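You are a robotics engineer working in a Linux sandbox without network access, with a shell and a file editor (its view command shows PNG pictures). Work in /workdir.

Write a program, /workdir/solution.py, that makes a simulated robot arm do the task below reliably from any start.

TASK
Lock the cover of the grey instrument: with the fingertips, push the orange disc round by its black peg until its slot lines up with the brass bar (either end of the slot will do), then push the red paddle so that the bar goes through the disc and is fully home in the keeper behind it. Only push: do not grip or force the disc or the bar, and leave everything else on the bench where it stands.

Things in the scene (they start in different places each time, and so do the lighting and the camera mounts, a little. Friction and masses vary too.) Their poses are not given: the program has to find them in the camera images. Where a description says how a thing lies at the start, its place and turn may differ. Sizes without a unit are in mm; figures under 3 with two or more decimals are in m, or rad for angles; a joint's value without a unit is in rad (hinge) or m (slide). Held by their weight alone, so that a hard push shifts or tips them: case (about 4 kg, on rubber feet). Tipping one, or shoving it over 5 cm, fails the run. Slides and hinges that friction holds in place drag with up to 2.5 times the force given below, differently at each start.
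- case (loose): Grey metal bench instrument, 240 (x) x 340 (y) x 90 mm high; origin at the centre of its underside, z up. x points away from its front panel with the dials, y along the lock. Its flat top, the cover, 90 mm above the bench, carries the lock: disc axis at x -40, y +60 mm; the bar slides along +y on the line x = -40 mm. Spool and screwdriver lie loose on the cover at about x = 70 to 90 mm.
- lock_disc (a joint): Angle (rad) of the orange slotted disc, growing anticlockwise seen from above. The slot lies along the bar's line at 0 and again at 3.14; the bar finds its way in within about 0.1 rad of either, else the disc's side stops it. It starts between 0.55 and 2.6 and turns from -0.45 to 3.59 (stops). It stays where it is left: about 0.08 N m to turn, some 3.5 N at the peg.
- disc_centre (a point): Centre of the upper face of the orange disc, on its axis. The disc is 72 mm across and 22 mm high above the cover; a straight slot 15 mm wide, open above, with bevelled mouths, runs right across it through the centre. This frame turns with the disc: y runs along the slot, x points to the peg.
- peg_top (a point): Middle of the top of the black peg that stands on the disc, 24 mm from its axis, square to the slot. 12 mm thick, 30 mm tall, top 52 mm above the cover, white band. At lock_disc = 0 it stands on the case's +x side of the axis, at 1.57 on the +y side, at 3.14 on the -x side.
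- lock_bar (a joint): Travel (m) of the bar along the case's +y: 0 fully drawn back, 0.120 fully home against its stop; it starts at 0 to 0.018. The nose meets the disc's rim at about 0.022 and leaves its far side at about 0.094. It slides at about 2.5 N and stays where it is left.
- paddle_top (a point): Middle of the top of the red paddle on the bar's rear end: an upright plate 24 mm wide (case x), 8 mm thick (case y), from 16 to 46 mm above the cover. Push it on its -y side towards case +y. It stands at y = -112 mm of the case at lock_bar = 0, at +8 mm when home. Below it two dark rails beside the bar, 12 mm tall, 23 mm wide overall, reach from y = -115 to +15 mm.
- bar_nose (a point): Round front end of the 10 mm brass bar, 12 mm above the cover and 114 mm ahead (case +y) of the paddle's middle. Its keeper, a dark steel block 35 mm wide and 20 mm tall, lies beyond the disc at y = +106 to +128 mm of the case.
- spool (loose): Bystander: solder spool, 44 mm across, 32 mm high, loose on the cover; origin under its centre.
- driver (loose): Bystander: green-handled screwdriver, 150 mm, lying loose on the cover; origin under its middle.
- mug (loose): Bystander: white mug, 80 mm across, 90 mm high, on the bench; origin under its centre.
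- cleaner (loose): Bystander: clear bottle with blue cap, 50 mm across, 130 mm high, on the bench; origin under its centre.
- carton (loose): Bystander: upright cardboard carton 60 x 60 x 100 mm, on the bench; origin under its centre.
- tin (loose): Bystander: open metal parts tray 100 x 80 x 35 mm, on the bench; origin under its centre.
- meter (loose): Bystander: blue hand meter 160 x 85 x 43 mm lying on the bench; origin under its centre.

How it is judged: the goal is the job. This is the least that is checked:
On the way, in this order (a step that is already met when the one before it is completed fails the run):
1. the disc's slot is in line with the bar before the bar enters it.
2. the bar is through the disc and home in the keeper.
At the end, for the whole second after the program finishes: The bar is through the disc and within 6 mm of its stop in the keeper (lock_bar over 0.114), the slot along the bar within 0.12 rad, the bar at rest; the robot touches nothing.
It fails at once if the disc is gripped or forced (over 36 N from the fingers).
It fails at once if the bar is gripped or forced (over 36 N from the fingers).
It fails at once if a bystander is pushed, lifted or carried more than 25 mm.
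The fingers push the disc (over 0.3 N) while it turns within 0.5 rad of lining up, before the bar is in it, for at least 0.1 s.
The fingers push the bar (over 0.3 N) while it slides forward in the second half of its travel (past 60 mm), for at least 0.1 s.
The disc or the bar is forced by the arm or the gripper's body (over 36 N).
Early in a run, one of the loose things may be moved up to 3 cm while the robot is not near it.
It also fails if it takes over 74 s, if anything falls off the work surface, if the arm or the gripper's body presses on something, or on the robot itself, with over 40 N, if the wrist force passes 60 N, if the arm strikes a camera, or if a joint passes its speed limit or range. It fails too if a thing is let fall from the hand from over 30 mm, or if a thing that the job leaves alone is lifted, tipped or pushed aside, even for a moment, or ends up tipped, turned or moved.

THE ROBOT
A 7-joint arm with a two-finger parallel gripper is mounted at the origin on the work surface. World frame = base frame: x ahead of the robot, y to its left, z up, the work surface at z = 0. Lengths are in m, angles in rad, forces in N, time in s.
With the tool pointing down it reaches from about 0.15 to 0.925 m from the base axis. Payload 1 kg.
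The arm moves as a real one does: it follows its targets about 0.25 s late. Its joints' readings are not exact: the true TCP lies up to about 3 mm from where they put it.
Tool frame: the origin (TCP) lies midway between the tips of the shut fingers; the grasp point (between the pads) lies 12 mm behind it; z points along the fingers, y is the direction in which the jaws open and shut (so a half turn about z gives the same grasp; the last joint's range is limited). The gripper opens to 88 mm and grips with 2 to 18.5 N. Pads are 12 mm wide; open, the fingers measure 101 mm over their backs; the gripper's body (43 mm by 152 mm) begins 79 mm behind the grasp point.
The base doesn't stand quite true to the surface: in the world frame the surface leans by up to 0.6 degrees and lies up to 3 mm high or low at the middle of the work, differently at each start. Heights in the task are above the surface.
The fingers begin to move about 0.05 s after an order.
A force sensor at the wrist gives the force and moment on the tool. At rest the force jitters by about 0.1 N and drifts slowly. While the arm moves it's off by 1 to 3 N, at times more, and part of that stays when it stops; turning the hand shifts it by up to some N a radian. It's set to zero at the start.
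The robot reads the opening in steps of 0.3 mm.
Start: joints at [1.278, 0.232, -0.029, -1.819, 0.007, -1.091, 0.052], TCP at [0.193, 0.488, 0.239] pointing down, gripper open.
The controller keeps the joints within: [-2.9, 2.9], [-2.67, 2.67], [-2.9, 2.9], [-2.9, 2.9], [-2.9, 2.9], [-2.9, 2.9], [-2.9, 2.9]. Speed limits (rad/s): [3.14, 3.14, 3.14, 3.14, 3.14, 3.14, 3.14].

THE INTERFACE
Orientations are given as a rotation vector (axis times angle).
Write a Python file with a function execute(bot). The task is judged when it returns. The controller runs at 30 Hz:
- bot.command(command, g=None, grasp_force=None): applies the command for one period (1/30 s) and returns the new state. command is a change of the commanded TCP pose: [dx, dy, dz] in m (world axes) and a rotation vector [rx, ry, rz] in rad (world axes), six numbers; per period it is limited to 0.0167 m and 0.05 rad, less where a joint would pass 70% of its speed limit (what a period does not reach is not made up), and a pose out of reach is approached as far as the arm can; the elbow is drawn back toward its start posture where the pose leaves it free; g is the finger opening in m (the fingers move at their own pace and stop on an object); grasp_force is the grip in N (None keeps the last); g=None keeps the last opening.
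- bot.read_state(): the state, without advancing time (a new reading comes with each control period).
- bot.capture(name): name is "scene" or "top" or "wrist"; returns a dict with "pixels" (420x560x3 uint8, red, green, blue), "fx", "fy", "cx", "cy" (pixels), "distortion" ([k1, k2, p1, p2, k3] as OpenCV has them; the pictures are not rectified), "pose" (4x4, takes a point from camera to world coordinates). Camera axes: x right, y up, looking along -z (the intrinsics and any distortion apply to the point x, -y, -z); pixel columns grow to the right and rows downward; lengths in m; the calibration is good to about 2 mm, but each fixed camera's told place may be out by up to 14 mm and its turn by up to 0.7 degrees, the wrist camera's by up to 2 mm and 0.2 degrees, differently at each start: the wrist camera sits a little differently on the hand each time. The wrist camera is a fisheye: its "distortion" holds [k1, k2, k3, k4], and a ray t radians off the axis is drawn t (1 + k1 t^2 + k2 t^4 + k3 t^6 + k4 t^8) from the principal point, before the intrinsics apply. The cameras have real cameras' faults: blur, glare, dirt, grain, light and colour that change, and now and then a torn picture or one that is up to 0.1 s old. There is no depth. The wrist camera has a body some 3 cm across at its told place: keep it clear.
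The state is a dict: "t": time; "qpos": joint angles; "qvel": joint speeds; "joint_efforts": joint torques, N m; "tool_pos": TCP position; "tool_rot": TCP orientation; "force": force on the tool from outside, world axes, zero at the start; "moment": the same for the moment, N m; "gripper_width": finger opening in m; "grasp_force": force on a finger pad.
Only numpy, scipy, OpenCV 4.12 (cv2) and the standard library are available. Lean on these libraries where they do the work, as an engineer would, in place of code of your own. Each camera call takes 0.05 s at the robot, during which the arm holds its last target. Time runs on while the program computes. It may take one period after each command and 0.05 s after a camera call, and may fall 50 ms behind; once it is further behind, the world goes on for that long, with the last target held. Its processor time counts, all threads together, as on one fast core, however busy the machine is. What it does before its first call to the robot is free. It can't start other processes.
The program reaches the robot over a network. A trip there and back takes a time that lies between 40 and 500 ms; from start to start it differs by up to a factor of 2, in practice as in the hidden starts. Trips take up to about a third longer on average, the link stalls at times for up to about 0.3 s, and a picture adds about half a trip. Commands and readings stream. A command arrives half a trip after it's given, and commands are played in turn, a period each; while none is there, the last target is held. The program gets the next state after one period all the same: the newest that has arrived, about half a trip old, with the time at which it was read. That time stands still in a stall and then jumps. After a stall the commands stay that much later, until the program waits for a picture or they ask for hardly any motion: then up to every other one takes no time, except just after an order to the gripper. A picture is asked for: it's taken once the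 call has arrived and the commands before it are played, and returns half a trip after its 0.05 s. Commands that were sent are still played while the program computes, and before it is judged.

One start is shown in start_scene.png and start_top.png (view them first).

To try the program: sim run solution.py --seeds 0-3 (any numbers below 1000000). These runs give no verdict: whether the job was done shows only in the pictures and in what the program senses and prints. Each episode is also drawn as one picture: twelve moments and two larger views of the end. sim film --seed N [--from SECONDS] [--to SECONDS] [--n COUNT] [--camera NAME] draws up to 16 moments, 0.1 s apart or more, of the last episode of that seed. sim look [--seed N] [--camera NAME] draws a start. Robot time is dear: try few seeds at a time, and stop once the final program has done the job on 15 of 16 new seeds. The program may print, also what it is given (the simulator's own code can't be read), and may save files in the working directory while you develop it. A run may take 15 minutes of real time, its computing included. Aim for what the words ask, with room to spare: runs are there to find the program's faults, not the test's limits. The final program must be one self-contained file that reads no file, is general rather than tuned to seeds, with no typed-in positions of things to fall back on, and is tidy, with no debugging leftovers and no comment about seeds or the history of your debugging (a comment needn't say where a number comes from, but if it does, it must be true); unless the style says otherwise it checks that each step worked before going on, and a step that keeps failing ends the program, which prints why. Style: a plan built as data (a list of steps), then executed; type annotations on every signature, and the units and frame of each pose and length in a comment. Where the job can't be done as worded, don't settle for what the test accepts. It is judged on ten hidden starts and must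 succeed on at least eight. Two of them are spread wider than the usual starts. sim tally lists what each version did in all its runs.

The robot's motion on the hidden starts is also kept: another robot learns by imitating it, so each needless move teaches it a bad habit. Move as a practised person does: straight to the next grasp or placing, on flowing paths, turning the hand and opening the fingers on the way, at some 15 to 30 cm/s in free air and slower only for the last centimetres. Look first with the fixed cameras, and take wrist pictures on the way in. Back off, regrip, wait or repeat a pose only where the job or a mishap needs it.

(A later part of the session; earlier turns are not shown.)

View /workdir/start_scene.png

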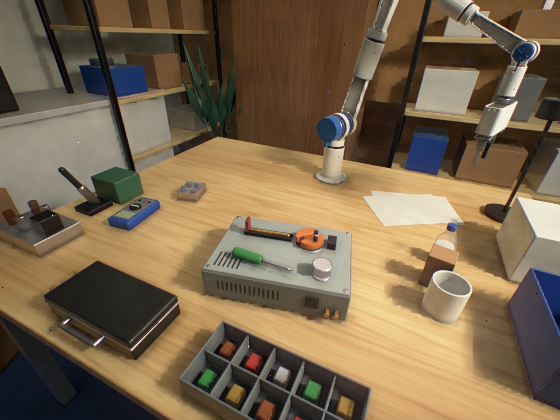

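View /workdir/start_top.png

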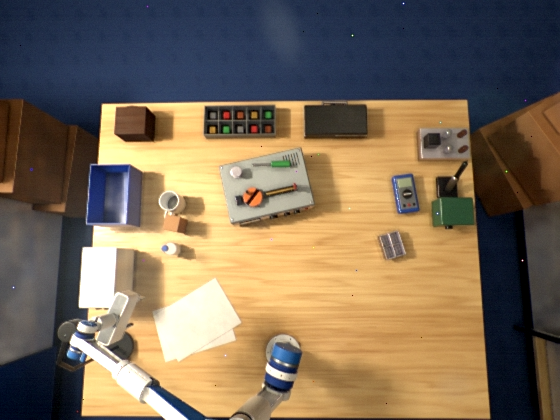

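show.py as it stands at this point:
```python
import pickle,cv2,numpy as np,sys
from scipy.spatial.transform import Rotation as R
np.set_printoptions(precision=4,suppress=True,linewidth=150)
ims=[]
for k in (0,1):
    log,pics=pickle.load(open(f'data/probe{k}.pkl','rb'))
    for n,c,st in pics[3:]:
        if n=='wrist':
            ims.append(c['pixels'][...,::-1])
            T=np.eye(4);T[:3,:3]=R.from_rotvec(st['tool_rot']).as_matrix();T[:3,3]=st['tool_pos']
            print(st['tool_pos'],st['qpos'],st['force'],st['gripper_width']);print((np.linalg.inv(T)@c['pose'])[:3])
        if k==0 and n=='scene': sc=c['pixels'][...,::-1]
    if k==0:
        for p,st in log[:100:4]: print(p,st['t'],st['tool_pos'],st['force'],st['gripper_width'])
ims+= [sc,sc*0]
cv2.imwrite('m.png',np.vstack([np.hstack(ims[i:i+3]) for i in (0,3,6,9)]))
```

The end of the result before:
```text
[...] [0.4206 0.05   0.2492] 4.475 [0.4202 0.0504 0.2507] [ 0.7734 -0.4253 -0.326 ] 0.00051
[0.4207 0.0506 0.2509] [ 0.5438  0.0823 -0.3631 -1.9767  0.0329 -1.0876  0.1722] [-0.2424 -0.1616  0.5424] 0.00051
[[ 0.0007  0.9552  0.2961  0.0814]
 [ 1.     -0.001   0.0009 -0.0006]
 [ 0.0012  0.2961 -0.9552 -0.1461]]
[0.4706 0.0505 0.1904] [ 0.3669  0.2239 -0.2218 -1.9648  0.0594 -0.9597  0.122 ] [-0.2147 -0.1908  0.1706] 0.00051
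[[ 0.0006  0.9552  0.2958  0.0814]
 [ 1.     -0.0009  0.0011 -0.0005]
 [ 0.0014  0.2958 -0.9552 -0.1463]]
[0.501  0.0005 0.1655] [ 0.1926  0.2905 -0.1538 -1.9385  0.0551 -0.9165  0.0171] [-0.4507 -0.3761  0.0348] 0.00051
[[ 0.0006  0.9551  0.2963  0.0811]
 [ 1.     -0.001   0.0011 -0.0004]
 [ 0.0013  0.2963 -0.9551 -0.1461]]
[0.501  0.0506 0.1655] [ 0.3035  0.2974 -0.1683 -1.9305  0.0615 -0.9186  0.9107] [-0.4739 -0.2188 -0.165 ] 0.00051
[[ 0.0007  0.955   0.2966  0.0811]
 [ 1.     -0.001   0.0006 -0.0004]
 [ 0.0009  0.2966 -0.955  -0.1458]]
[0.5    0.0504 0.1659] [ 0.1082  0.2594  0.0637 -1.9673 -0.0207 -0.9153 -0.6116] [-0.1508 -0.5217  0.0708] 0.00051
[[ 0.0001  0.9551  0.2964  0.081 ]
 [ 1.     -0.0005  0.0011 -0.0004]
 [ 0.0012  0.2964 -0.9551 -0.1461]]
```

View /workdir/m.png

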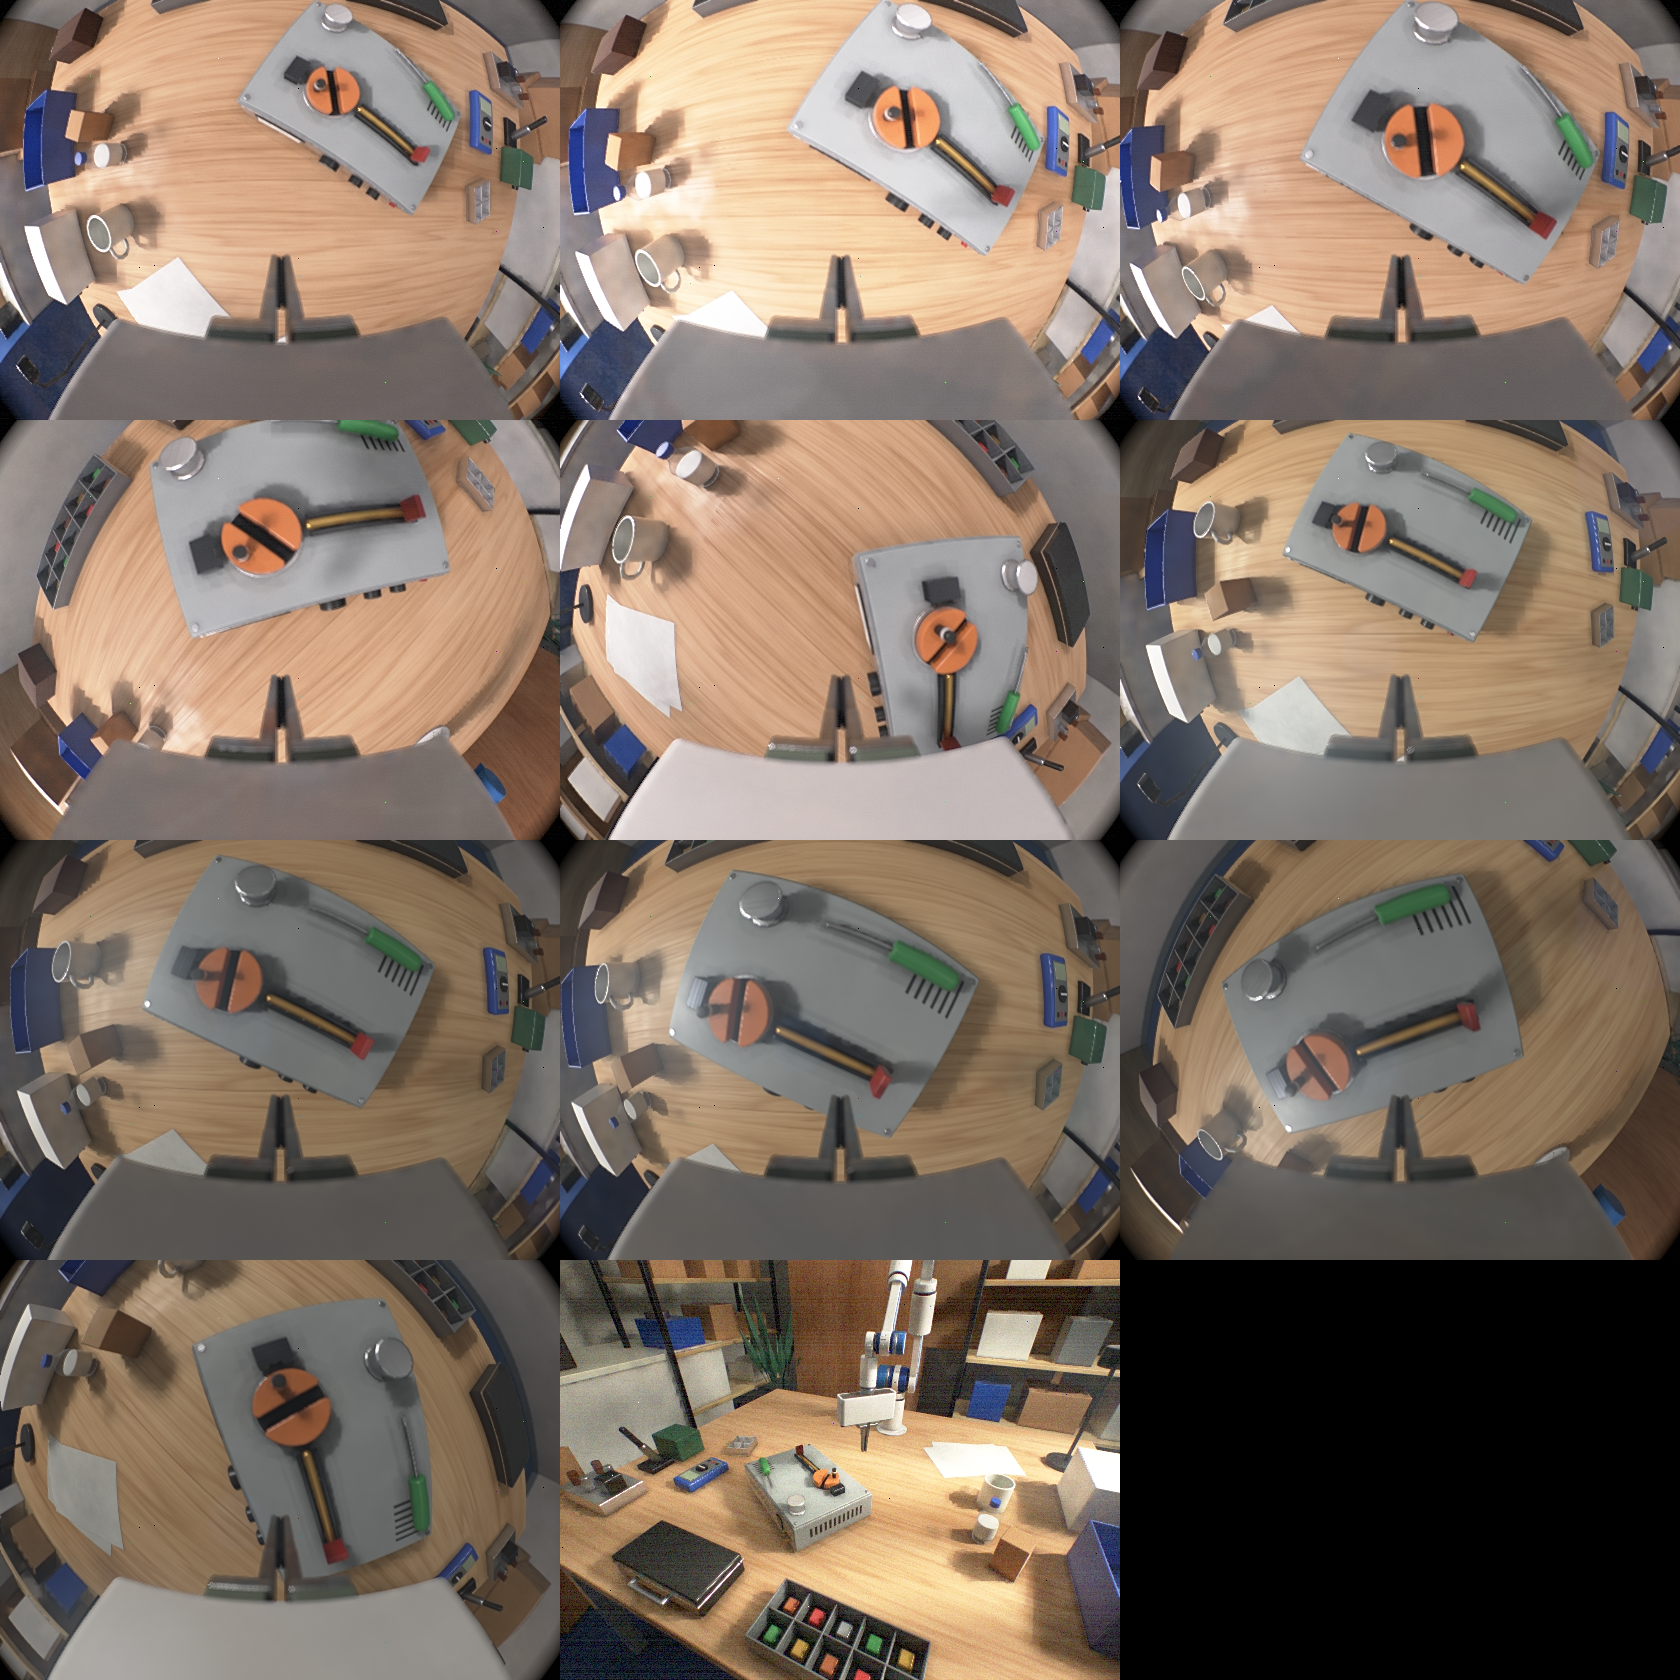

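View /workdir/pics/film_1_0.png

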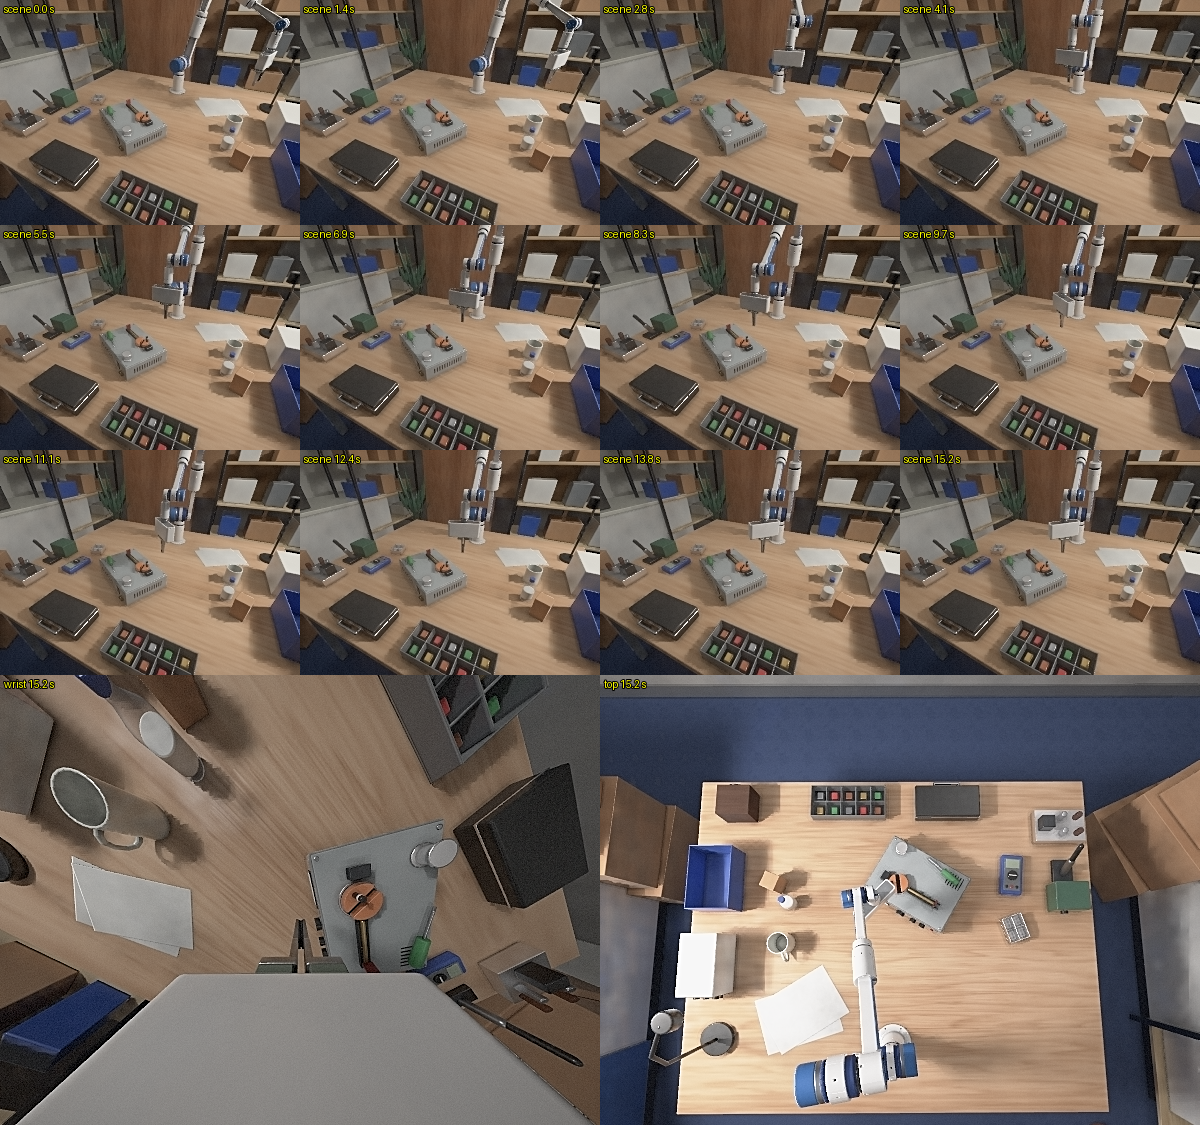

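```bash
cd /workdir; cat > show.py <<'E'
import pickle,cv2,numpy as np,sys
from scipy.spatial.transform import Rotation as R
def proj(c,P):
    T=np.linalg.inv(c['pose']);q=(P@T[:3,:3].T+T[:3,3])*[1,-1,-1]
    K=np.array([[c['fx'],0,c['cx']],[0,c['fy'],c['cy']],[0,0,1]])
    if len(c['distortion'])==4: return cv2.fisheye.projectPoints(q.reshape(-1,1,3),np.zeros(3),np.zeros(3),K,np.array(c['distortion']))[0].reshape(-1,2)
    return cv2.projectPoints(q,np.zeros(3),np.zeros(3),K,np.array(c['distortion']))[0].reshape(-1,2)
ims=[];fs=[]
for k,(x0,y0) in enumerate([(0.59,-0.06),(0.56,-0.01)]):
    log,pics=pickle.load(open(f'data/probe{k}.pkl','rb'))
    W=[c for n,c,st in pics[3:] if n=='wrist']
    for c in [pics[0][1],W[0],W[3]]:
        g=np.linspace(.2,-.2,560);X,Y=np.meshgrid(x0+g,y0+g,indexing='ij')
        uv=proj(c,np.c_[X.ravel(),Y.ravel(),np.full(X.size,.112)]).astype(np.float32).reshape(560,560,2)
        ims.append(cv2.remap(c['pixels'][...,::-1].copy(),uv,None,cv2.INTER_CUBIC))
    for c in (W[0],W[2],W[4]):
        fs.append(cv2.resize(c['pixels'][240:345,245:315,::-1],None,fx=4,fy=4,interpolation=cv2.INTER_CUBIC))
    st=pics[3][2];print(proj(pics[3][1],np.array([st['tool_pos']])))
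cv2.imwrite('m.png',np.vstack([np.hstack(ims[i:i+3]) for i in (0,3)]+[np.hstack(fs)]))
E
python3 show.py
```

View /workdir/m.png

```text
[[280.05007479 262.97338306]]
[[280.04178134 262.94662507]]
```

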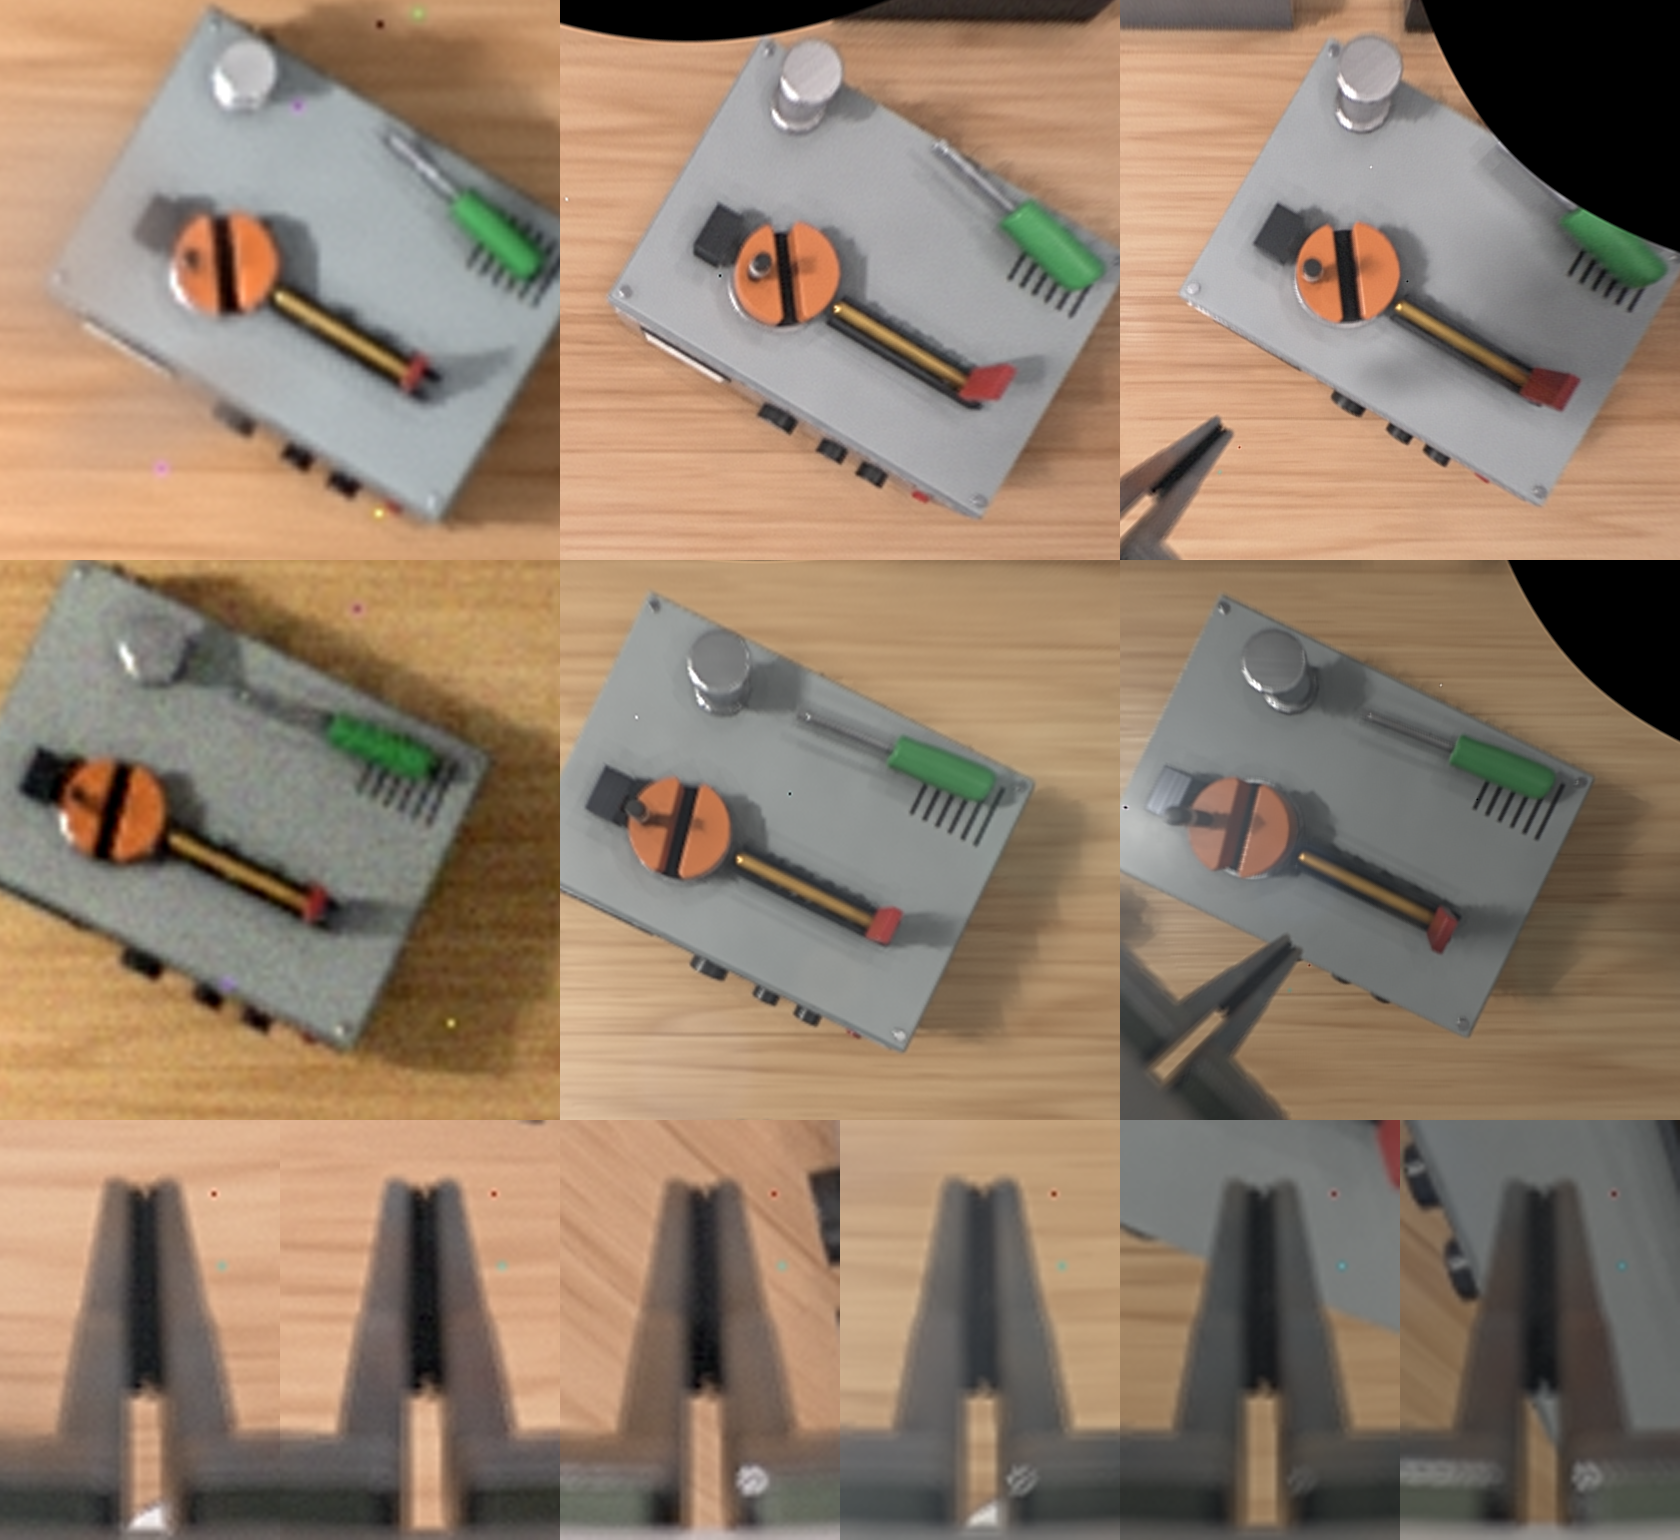

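```bash
cd /workdir; cat > vision.py <<'E'
from __future__ import annotations

from dataclasses import dataclass, replace
from typing import Any, Callable

import cv2
import numpy as np
from scipy.ndimage import gaussian_filter1d, maximum_filter
from scipy.optimize import least_squares
from scipy.spatial.transform import Rotation

Array = np.ndarray

# The lock. Lengths in m, in the lock frame: case axes, origin on the cover under the disc's axis.
COVER_HEIGHT = 0.090  # above the bench
COVER_X = (-0.080, 0.160)
COVER_Y = (-0.230, 0.110)
DISC_RADIUS = 0.036
DISC_TOP = 0.022
SLOT_HALF_WIDTH = 0.0075
SLOT_FLOOR = 0.005
PEG_ORBIT = 0.024
PEG_RADIUS = 0.006
PEG_TOP = 0.052
BAR_RADIUS = 0.005
BAR_AXIS = 0.012
BAR_HOME = 0.120  # travel
PADDLE_Y = -0.172  # its middle, at no travel
PADDLE_HALF_THICKNESS = 0.004
PADDLE_Z = (0.016, 0.046)

# Colour channels that the pictures are turned into.
REDNESS, WARMTH, LIGHTNESS, ORANGE, RED = range(5)


class StepFailed(Exception):
    """A step could not be done; the message says why."""


@dataclass(frozen=True)
class Lock:
    """Where the lock is and how it stands."""

    origin: Array  # m, world: the lock frame's origin
    yaw: float  # rad, case x from world x
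    disc: float  # rad, as lock_disc
    bar: float  # m, as lock_bar
    lean: tuple[float, float] = (0.0, 0.0)  # rad, about the case's x and y

    def axes(self) -> Array:
        """Rotation matrix, lock frame to world."""
        return Rotation.from_euler("xyz", [*self.lean, self.yaw]).as_matrix()

    def to_world(self, points: Array) -> Array:
        """Points in m, lock frame to world."""
        return np.asarray(points) @ self.axes().T + self.origin

    def from_world(self, points: Array) -> Array:
        """Points in m, world to lock frame."""
        return (np.asarray(points) - self.origin) @ self.axes()

    def nudged(self, step: Array) -> Lock:
        """Changed by [x, y, z (m, world), lean x, lean y, yaw, disc (rad), bar (m)]."""
        return Lock(self.origin + step[:3], self.yaw + step[5], self.disc + step[6], self.bar + step[7],
                    (self.lean[0] + step[3], self.lean[1] + step[4]))


def points(x: Any, y: Any, z: Any) -> Array:
    """Broadcast coordinates into an array of 3-D points."""
    return np.stack(np.broadcast_arrays(x, y, z), axis=-1).astype(float)


def turned(xyz: Array, angle: Any) -> Array:
    """Points turned about z by angle (rad), which broadcasts against them."""
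    c, s = np.cos(angle), np.sin(angle)
    return points(c * xyz[..., 0] - s * xyz[..., 1], s * xyz[..., 0] + c * xyz[..., 1], xyz[..., 2])


class Picture:
    """One camera picture, to be read at points of the world."""

    def __init__(self, shot: dict[str, Any]) -> None:
        self.pose = np.asarray(shot["pose"], float)  # m, camera to world
        self.matrix = np.array([[shot["fx"], 0, shot["cx"]], [0, shot["fy"], shot["cy"]], [0, 0, 1]], float)
        self.distortion = np.asarray(shot["distortion"], float)
        self.fisheye = len(self.distortion) == 4
        r, g, b = cv2.split(cv2.GaussianBlur(np.asarray(shot["pixels"], np.float32), (0, 0), 0.7))
        self.channels = [(r - g) / (r + g + 20), (r - b) / (r + b + 20), np.log(r + g + b + 30),
                         (r - b) / 255, (r - g) / 255]

    def project(self, world: Array) -> Array:
        """Pixels (column, row) of points in m, world."""
        rays = ((world - self.pose[:3, 3]) @ self.pose[:3, :3] * [1, -1, -1]).reshape(-1, 1, 3)
        lens = cv2.fisheye if self.fisheye else cv2
        pixels = lens.projectPoints(rays, np.zeros(3), np.zeros(3), self.matrix, self.distortion)[0]
        return pixels.reshape(*world.shape[:-1], 2)

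    def read(self, channel: int, pixels: Array) -> Array:
        """A channel's values at a 2-D array of pixels."""
        return cv2.remap(self.channels[channel], pixels.astype(np.float32), None, cv2.INTER_LINEAR,
                         borderMode=cv2.BORDER_REPLICATE)

    def shows(self, pixels: Array) -> Array:
        """Which pixels lie in the picture and, for the wrist camera, clear of the shut hand."""
        u, v = pixels[..., 0], pixels[..., 1]
        rows, columns = self.channels[0].shape
        inside = (u > 6) & (u < columns - 7) & (v > 6) & (v < rows - 7)
        if not self.fisheye:
            return inside
        fingers = (v > 249) & (np.abs(u - 280.5) < 14 + 0.21 * (v - 255))
        return inside & ~fingers & (v < 308)


def colour_swatches() -> tuple[Array, Array]:
    """Points on and round the instrument (m, lock frame) and their rough redness, warmth and lightness."""
    along = np.linspace(-0.21, 0.09, 11)
    across = np.linspace(-0.06, 0.14, 6)
    rim = turned(points(0.027, 0, DISC_TOP), np.linspace(0, 2 * np.pi, 20, endpoint=False))
    grey, wood = (0.0, 0.0, 0.0), (0.12, 0.28, 0.1)
    patches = [
        (points([[-0.062], [0.055]], along, 0), grey),
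        (points(across, [[-0.215], [0.095]], 0), grey),
        (points([[-0.110], [0.185]], along, 0), wood),
        (points(across, [[-0.255], [0.135]], 0), wood),
        (rim, (0.28, 0.52, -0.1)),
        (points([[-0.009], [0.009]], np.linspace(-0.14, -0.06, 6), BAR_AXIS), (0.03, 0.1, -0.9)),
        (points([[-0.008], [0.008]], [0.054, 0.061], 0.020), (0.0, 0.0, -0.9)),
    ]
    places = [p.reshape(-1, 3) for p, _ in patches]
    return np.vstack(places), np.repeat([c for _, c in patches], [len(p) for p in places], axis=0)


def search_lock(picture: Picture, centre: Array, reach: float) -> Lock:
    """Rough lock pose: the best colour match within reach (m) of centre (m, world, at cover height)."""
    cell = 0.004  # m
    ticks = np.arange(-reach - 0.06, reach + 0.06, cell)
    grid = centre + points(ticks[:, None], ticks, 0)
    redness = picture.read(REDNESS, picture.project(grid + [0, 0, DISC_TOP]))
    radius = np.hypot(*np.mgrid[-15:16, -15:16]) * cell
    spot, ring = radius < DISC_RADIUS, (radius > DISC_RADIUS + 0.006) & (radius < 0.06)
    response = cv2.filter2D(redness, -1, spot / spot.sum() - ring / ring.sum())
    peaks = response == maximum_filter(response, 11)
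    candidates = grid[peaks][np.argsort(-response[peaks])[:8]]

    places, colours = colour_swatches()
    weights = np.array([2.0, 1.0, 0.25])
    expected = (colours - colours.mean(0)) * weights
    yaws = np.linspace(-np.pi, np.pi, 90, endpoint=False)
    layouts = turned(places, yaws[:, None])
    matches = []
    for origin in candidates:
        pixels = picture.project(origin + layouts)
        seen = np.stack([picture.read(c, pixels) for c in (REDNESS, WARMTH, LIGHTNESS)], axis=-1) * weights
        shown = picture.shows(pixels)[..., None]
        seen = (seen - (seen * shown).sum(1, keepdims=True) / (shown.sum(1, keepdims=True) + 1e-9)) * shown
        matches.append((seen * expected).sum((1, 2)) / (np.linalg.norm(seen, axis=(1, 2)) + 1e-9))
    matches = np.array(matches) / np.linalg.norm(expected)
    best, turn = np.unravel_index(matches.argmax(), matches.shape)
    DBG['match'] = np.sort(matches.max(1))[::-1][:2]
    if matches[best, turn] < 0.5:
        raise StepFailed("the instrument is not to be seen")
    return Lock(candidates[best], yaws[turn], 0.0, 0.0)


def search_disc(picture: Picture, lock: Lock, angles: Array) -> float:
    """Of the disc angles (rad), the one whose slot covers the least orange."""
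    line = points([[-0.003], [0.0], [0.003]], np.linspace(-0.030, 0.030, 21), DISC_TOP).reshape(-1, 3)
    pixels = picture.project(lock.to_world(turned(line, angles[:, None])))
    shown = picture.shows(pixels)
    orange = (picture.read(ORANGE, pixels) * shown).sum(1) / (shown.sum(1) + 1e-9)
    return float(angles[gaussian_filter1d(orange, 2).argmin()])


def search_bar(picture: Picture, lock: Lock) -> float:
    """The bar's travel (m) at which the paddle covers the most red."""
    travels = np.arange(-0.004, BAR_HOME + 0.004, 0.001)
    plate = points([[-0.008], [0.008]], PADDLE_Y, np.linspace(0.022, PADDLE_Z[1], 5)).reshape(-1, 3)
    pixels = picture.project(lock.to_world(plate + points(0, travels[:, None], 0)))
    redness = (picture.read(REDNESS, pixels) * picture.shows(pixels)).mean(1)
    return float(travels[gaussian_filter1d(redness, 2).argmax()])


@dataclass(frozen=True)
class Edge:
    """Points of an outline across which a colour channel falls."""

    part: str  # "cover", "rim", "bar", "slot" or "paddle"
    channel: int
    places: Array  # m, lock frame
    outward: Array  # unit vectors, lock frame, towards the side where the channel is low


def outlines(lock: Lock, eye: Array) -> list[Edge]:
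    """The lock's outlines as seen from eye (m, lock frame)."""
    x_axis, y_axis = np.eye(3)[:2]
    spokes = turned(x_axis, lock.disc + np.concatenate([np.linspace(-1.1, 1.1, 24) + k for k in (0, np.pi)]))
    spokes = spokes[spokes @ eye < DISC_RADIUS + 0.008]
    edges = [Edge("rim", ORANGE, spokes * DISC_RADIUS + [0, 0, DISC_TOP], spokes)]
    paddle_y = PADDLE_Y + lock.bar
    for side, cover_x, cover_y in zip((-1, 1), COVER_X, COVER_Y):
        edges.append(Edge("cover", WARMTH, points(cover_x, np.linspace(*COVER_Y, 30)[2:-2], 0), -side * x_axis))
        edges.append(Edge("cover", WARMTH, points(np.linspace(*COVER_X, 24)[2:-2], cover_y, 0), cover_y / -abs(cover_y) * y_axis))

        flank = side * np.array([eye[2] - BAR_AXIS, 0, -eye[0]]) / np.hypot(eye[2] - BAR_AXIS, eye[0])
        bare = np.linspace(paddle_y + 0.035, -0.065 + lock.bar, 10)
        edges.append(Edge("bar", ORANGE, points(0, bare[bare < -0.05], BAR_AXIS) + BAR_RADIUS * flank, flank))

        wall = turned(side * x_axis, lock.disc)
        height = DISC_TOP if wall @ eye > SLOT_HALF_WIDTH else SLOT_FLOOR
        lip = points(side * SLOT_HALF_WIDTH, np.linspace(-0.026, 0.026, 27), height)
        edges.append(Edge("slot" if height == DISC_TOP else "wall", ORANGE, turned(lip, lock.disc), -wall))

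        face_y = paddle_y + side * PADDLE_HALF_THICKNESS
        height = PADDLE_Z[0] if side * (eye[1] - face_y) > 0 else PADDLE_Z[1]
        edges.append(Edge("paddle", RED, points(np.linspace(-0.009, 0.009, 8), face_y, height), side * y_axis))
    return [edge for edge in edges if len(edge.places)]


def behind_peg(lock: Lock, eye: Array, places: Array) -> Array:
    """Which places the peg hides from eye (both m, lock frame)."""
    heights = np.linspace(DISC_TOP, PEG_TOP, 8)[:, None, None]
    sight = places + (eye - places) * (heights - places[:, 2:]) / (eye[2] - places[:, 2:])
    peg = turned(np.array([PEG_ORBIT, 0, 0]), lock.disc)
    return (np.linalg.norm((sight - peg)[..., :2], axis=-1) < PEG_RADIUS + 0.002).any(0)


def find_edge(picture: Picture, lock: Lock, edge: Edge, reach: float) -> tuple[Array, Array, Array]:
    """The edge's visible places (m, lock frame), the pixels where it shows within reach (px), and its normals there."""
    outward = np.broadcast_to(edge.outward, edge.places.shape)
    eye = lock.from_world(picture.pose[:3, 3])
    along = np.cross(outward, [0, 0, 1])
    at, beside, ahead = picture.project(lock.to_world(edge.places + 1e-4 * np.stack([0 * along, outward, along])))
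    normals = (ahead - at)[:, ::-1] * [1, -1]
    normals *= np.sign((normals * (beside - at)).sum(1, keepdims=True)) / np.linalg.norm(normals, axis=1, keepdims=True)
    offsets = np.arange(-reach - 1, reach + 1.01, 0.25)
    profile = picture.read(edge.channel, at[:, None] + offsets[:, None] * normals[:, None])
    fall = -gaussian_filter1d(profile, 2.0, axis=1, order=1)[:, 4:-4] * 4
    peak = fall.argmax(1)
    good = (picture.shows(at) & ~behind_peg(lock, eye, edge.places)
            & (fall.max(1) > 0.012) & (peak > 0) & (peak < fall.shape[1] - 1))
    found = at + offsets[4:-4][peak, None] * normals
    return edge.places[good], found[good], normals[good]


def fit_lock(picture: Picture, lock: Lock, reaches: tuple[float, ...]) -> tuple[Lock, dict[str, int]]:
    """Fit the outlines to the picture, once per reach (px); also count each part's well-fitting points."""
    slack = np.array([0.02, 0.02, 0.004, 0.006, 0.006, 0.2, 0.3, 0.02])  # m and rad, as in Lock.nudged
    moved = np.zeros(8)
    for reach in reaches:
        edges = outlines(lock, lock.from_world(picture.pose[:3, 3]))
        hits = [find_edge(picture, lock, edge, reach) for edge in edges]
        parts = np.repeat([edge.part for edge in edges], [len(hit[0]) for hit in hits])
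        places, found, normals = (np.vstack(column) for column in zip(*hits))
        if len(places) < 30:
            raise StepFailed("the lock's outlines are not to be seen")
        on_disc, on_bar = np.isin(parts, ("slot", "wall")), parts == "paddle"

        def misses(step: Array) -> Array:
            shifted = turned(places, on_disc * step[6]) + points(0, on_bar * step[7], 0)
            pixels = picture.project(lock.nudged(step).to_world(shifted))
            return np.concatenate([((pixels - found) * normals).sum(1), 0.5 * (moved + step) / slack])

        fit = least_squares(misses, np.zeros(8), loss="cauchy", f_scale=reach / 5, x_scale=slack, max_nfev=12, ftol=1e-3)
        lock, moved = lock.nudged(fit.x), moved + fit.x
    close = np.abs(fit.fun[:len(parts)]) < 1.0
    DBG['fit'] = (parts, found, fit.fun[:len(parts)], places)
    return lock, {part: int(close[parts == part].sum()) for part in ("cover", "rim", "bar", "slot", "wall", "paddle")}
DBG={}
E
cat > t1.py <<'E'
import pickle,time
from vision import *
np.set_printoptions(precision=4,suppress=True,linewidth=170)
ims=[]
for k in (0,1):
    log,pics=pickle.load(open(f'data/probe{k}.pkl','rb'))
    for i,(n,c,st) in enumerate(pics):
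        if i in(1,2,4) or n=='scene':continue
        t=time.process_time();p=Picture(c)
        l=search_lock(p,np.array([.55,0,.09]),.35) if n=='top' else search_lock(p,l.origin,.05)
        l=replace(l,disc=search_disc(p,l,np.arange(.3,2.85,.03)),bar=search_bar(p,l)); l0=l;t1=time.process_time()
        l,q=fit_lock(p,l,(3,2) if n=='top' else (7,4,2.5))
        parts,found,res,_=DBG['fit']
        print(n,DBG['match'],l.origin,np.r_[l.lean,l.yaw,l.disc,l0.disc,l.bar,l0.bar],q,'%.2f %.2f'%(t1-t,time.process_time()-t1))
        print('     ',{str(a):round(float(np.median(res[parts==a])),2) for a in set(parts)})
        if i in(0,3,7,8):
            uv=p.project(l.to_world(np.array([[0,-.05,0.]])))[0]; h=60 if n=='top' else 150;f=280/h
            M=np.array([[f,0,280-f*uv[0]],[0,f,280-f*uv[1]]]);im=cv2.warpAffine(c['pixels'][...,::-1].copy(),M,(560,560),flags=cv2.INTER_CUBIC)
            for a,r in zip(found,res): cv2.circle(im,tuple(np.round((M@[*a,1])).astype(int)),1,(0,255,0) if abs(r)<1 else (255,0,255),-1)
            ims.append(im)
cv2.imwrite('m.png',np.vstack([np.hstack(ims[i:i+4]) for i in (0,4)]))
E
OMP_NUM_THREADS=1 python3 t1.py
```

View /workdir/m.png

```text
top [0.9135 0.4146] [ 0.6007 -0.021   0.0926] [ 0.0018  0.0053 -0.543   2.1881  2.22    0.0157  0.015 ] {'cover': 76, 'rim': 28, 'bar': 18, 'slot': 27, 'wall': 27, 'paddle': 14} 0.06 0.02
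      {'wall': -0.03, 'bar': -0.38, 'paddle': -0.5, 'rim': -0.25, 'cover': 0.02, 'slot': -0.06}
wrist [0.91  0.399] [ 0.5962 -0.0234  0.089 ] [ 0.0111  0.0185 -0.537   2.2166  2.16    0.0141  0.011 ] {'cover': 60, 'rim': 28, 'bar': 19, 'slot': 25, 'wall': 27, 'paddle': 16} 0.02 0.03
      {'wall': -0.05, 'bar': 0.37, 'paddle': 0.23, 'rim': -0.33, 'cover': 0.04, 'slot': 0.05}
wrist [0.873  0.4366] [ 0.5951 -0.0234  0.0905] [ 0.0152  0.0168 -0.536   2.221   2.31    0.0139  0.018 ] {'cover': 65, 'rim': 24, 'bar': 20, 'slot': 21, 'wall': 27, 'paddle': 16} 0.02 0.03
      {'wall': -0.04, 'bar': 0.36, 'paddle': 0.43, 'rim': -0.43, 'cover': -0.05, 'slot': 0.05}
wrist [0.8428 0.385 ] [ 0.5944 -0.0228  0.0888] [ 0.0085  0.0083 -0.5309  2.2104  2.25    0.0132  0.018 ] {'cover': 82, 'rim': 24, 'bar': 20, 'slot': 27, 'wall': 24, 'paddle': 16} 0.02 0.03
      {'wall': -0.23, 'bar': 0.37, 'paddle': 0.25, 'rim': -0.99, 'cover': -0.04, 'slot': -0.03}
wrist [0.8381 0.4669] [ 0.5942 -0.023   0.0899] [ 0.0061  0.0142 -0.5285  2.2056  2.25    0.0146  0.018 ] {'cover': 57, 'rim': 26, 'bar': 19, 'slot': 27, 'wall': 21, 'paddle': 15} 0.02 0.03
      {'wall': 0.26, 'bar': 0.24, 'paddle': 0.37, 'rim': -0.79, 'cover': -0.11, 'slot': 0.01}
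wrist [0.8624 0.4386] [ 0.5941 -0.0218  0.0935] [ 0.0033  0.0298 -0.5344  2.2035  2.37    0.072   0.072 ] {'cover': 40, 'rim': 25, 'bar': 2, 'slot': 18, 'wall': 0, 'paddle': 0} 0.02 0.03
      {'wall': 2.17, 'bar': 0.59, 'rim': -0.08, 'cover': 0.04, 'slot': 0.15}
top [0.9229 0.475 ] [0.5795 0.1092 0.1006] [-0.0529  0.0213 -0.4559  1.7828  1.83    0.0113  0.011 ] {'cover': 88, 'rim': 23, 'bar': 20, 'slot': 27, 'wall': 27, 'paddle': 16} 0.04 0.04
      {'wall': 0.23, 'bar': -0.36, 'paddle': -0.3, 'rim': 0.04, 'cover': 0.02, 'slot': 0.02}
wrist [0.9103 0.3816] [0.5703 0.1064 0.0855] [-0.0058  0.0209 -0.4591  1.7984  1.77    0.0098  0.018 ] {'cover': 76, 'rim': 26, 'bar': 20, 'slot': 27, 'wall': 13, 'paddle': 16} 0.02 0.03
      {'wall': -0.0, 'bar': 0.28, 'paddle': -0.0, 'rim': -0.42, 'cover': -0.06, 'slot': -0.02}
wrist [0.8483 0.3769] [0.5699 0.1068 0.0842] [-0.0072  0.0069 -0.4581  1.7874  1.74    0.0088  0.015 ] {'cover': 82, 'rim': 13, 'bar': 20, 'slot': 27, 'wall': 16, 'paddle': 16} 0.02 0.02
      {'wall': -0.14, 'bar': 0.38, 'paddle': 0.0, 'rim': -1.03, 'cover': -0.03, 'slot': -0.08}
wrist [0.7794 0.4251] [0.5699 0.1085 0.0841] [-0.014  -0.0014 -0.4595  1.7915  1.74    0.0082  0.018 ] {'cover': 78, 'rim': 9, 'bar': 14, 'slot': 27, 'wall': 27, 'paddle': 16} 0.02 0.03
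      {'wall': -0.0, 'bar': 0.6, 'paddle': 0.0, 'rim': -1.21, 'cover': -0.02, 'slot': 0.02}
wrist [0.799  0.4072] [0.57   0.1085 0.0848] [-0.0122  0.0024 -0.4602  1.7917  1.74    0.0085  0.015 ] {'cover': 75, 'rim': 13, 'bar': 17, 'slot': 27, 'wall': 27, 'paddle': 16} 0.02 0.03
      {'wall': 0.22, 'bar': 0.64, 'paddle': 0.01, 'rim': -0.96, 'cover': -0.08, 'slot': 0.02}
wrist [0.7937 0.4236] [0.5694 0.1052 0.0859] [ 0.0007  0.0144 -0.459   1.7826  1.74    0.0097  0.009 ] {'cover': 64, 'rim': 16, 'bar': 20, 'slot': 0, 'wall': 54, 'paddle': 16} 0.02 0.03
      {'wall': -0.04, 'bar': 0.36, 'paddle': 0.21, 'rim': -1.19, 'cover': -0.15}
```

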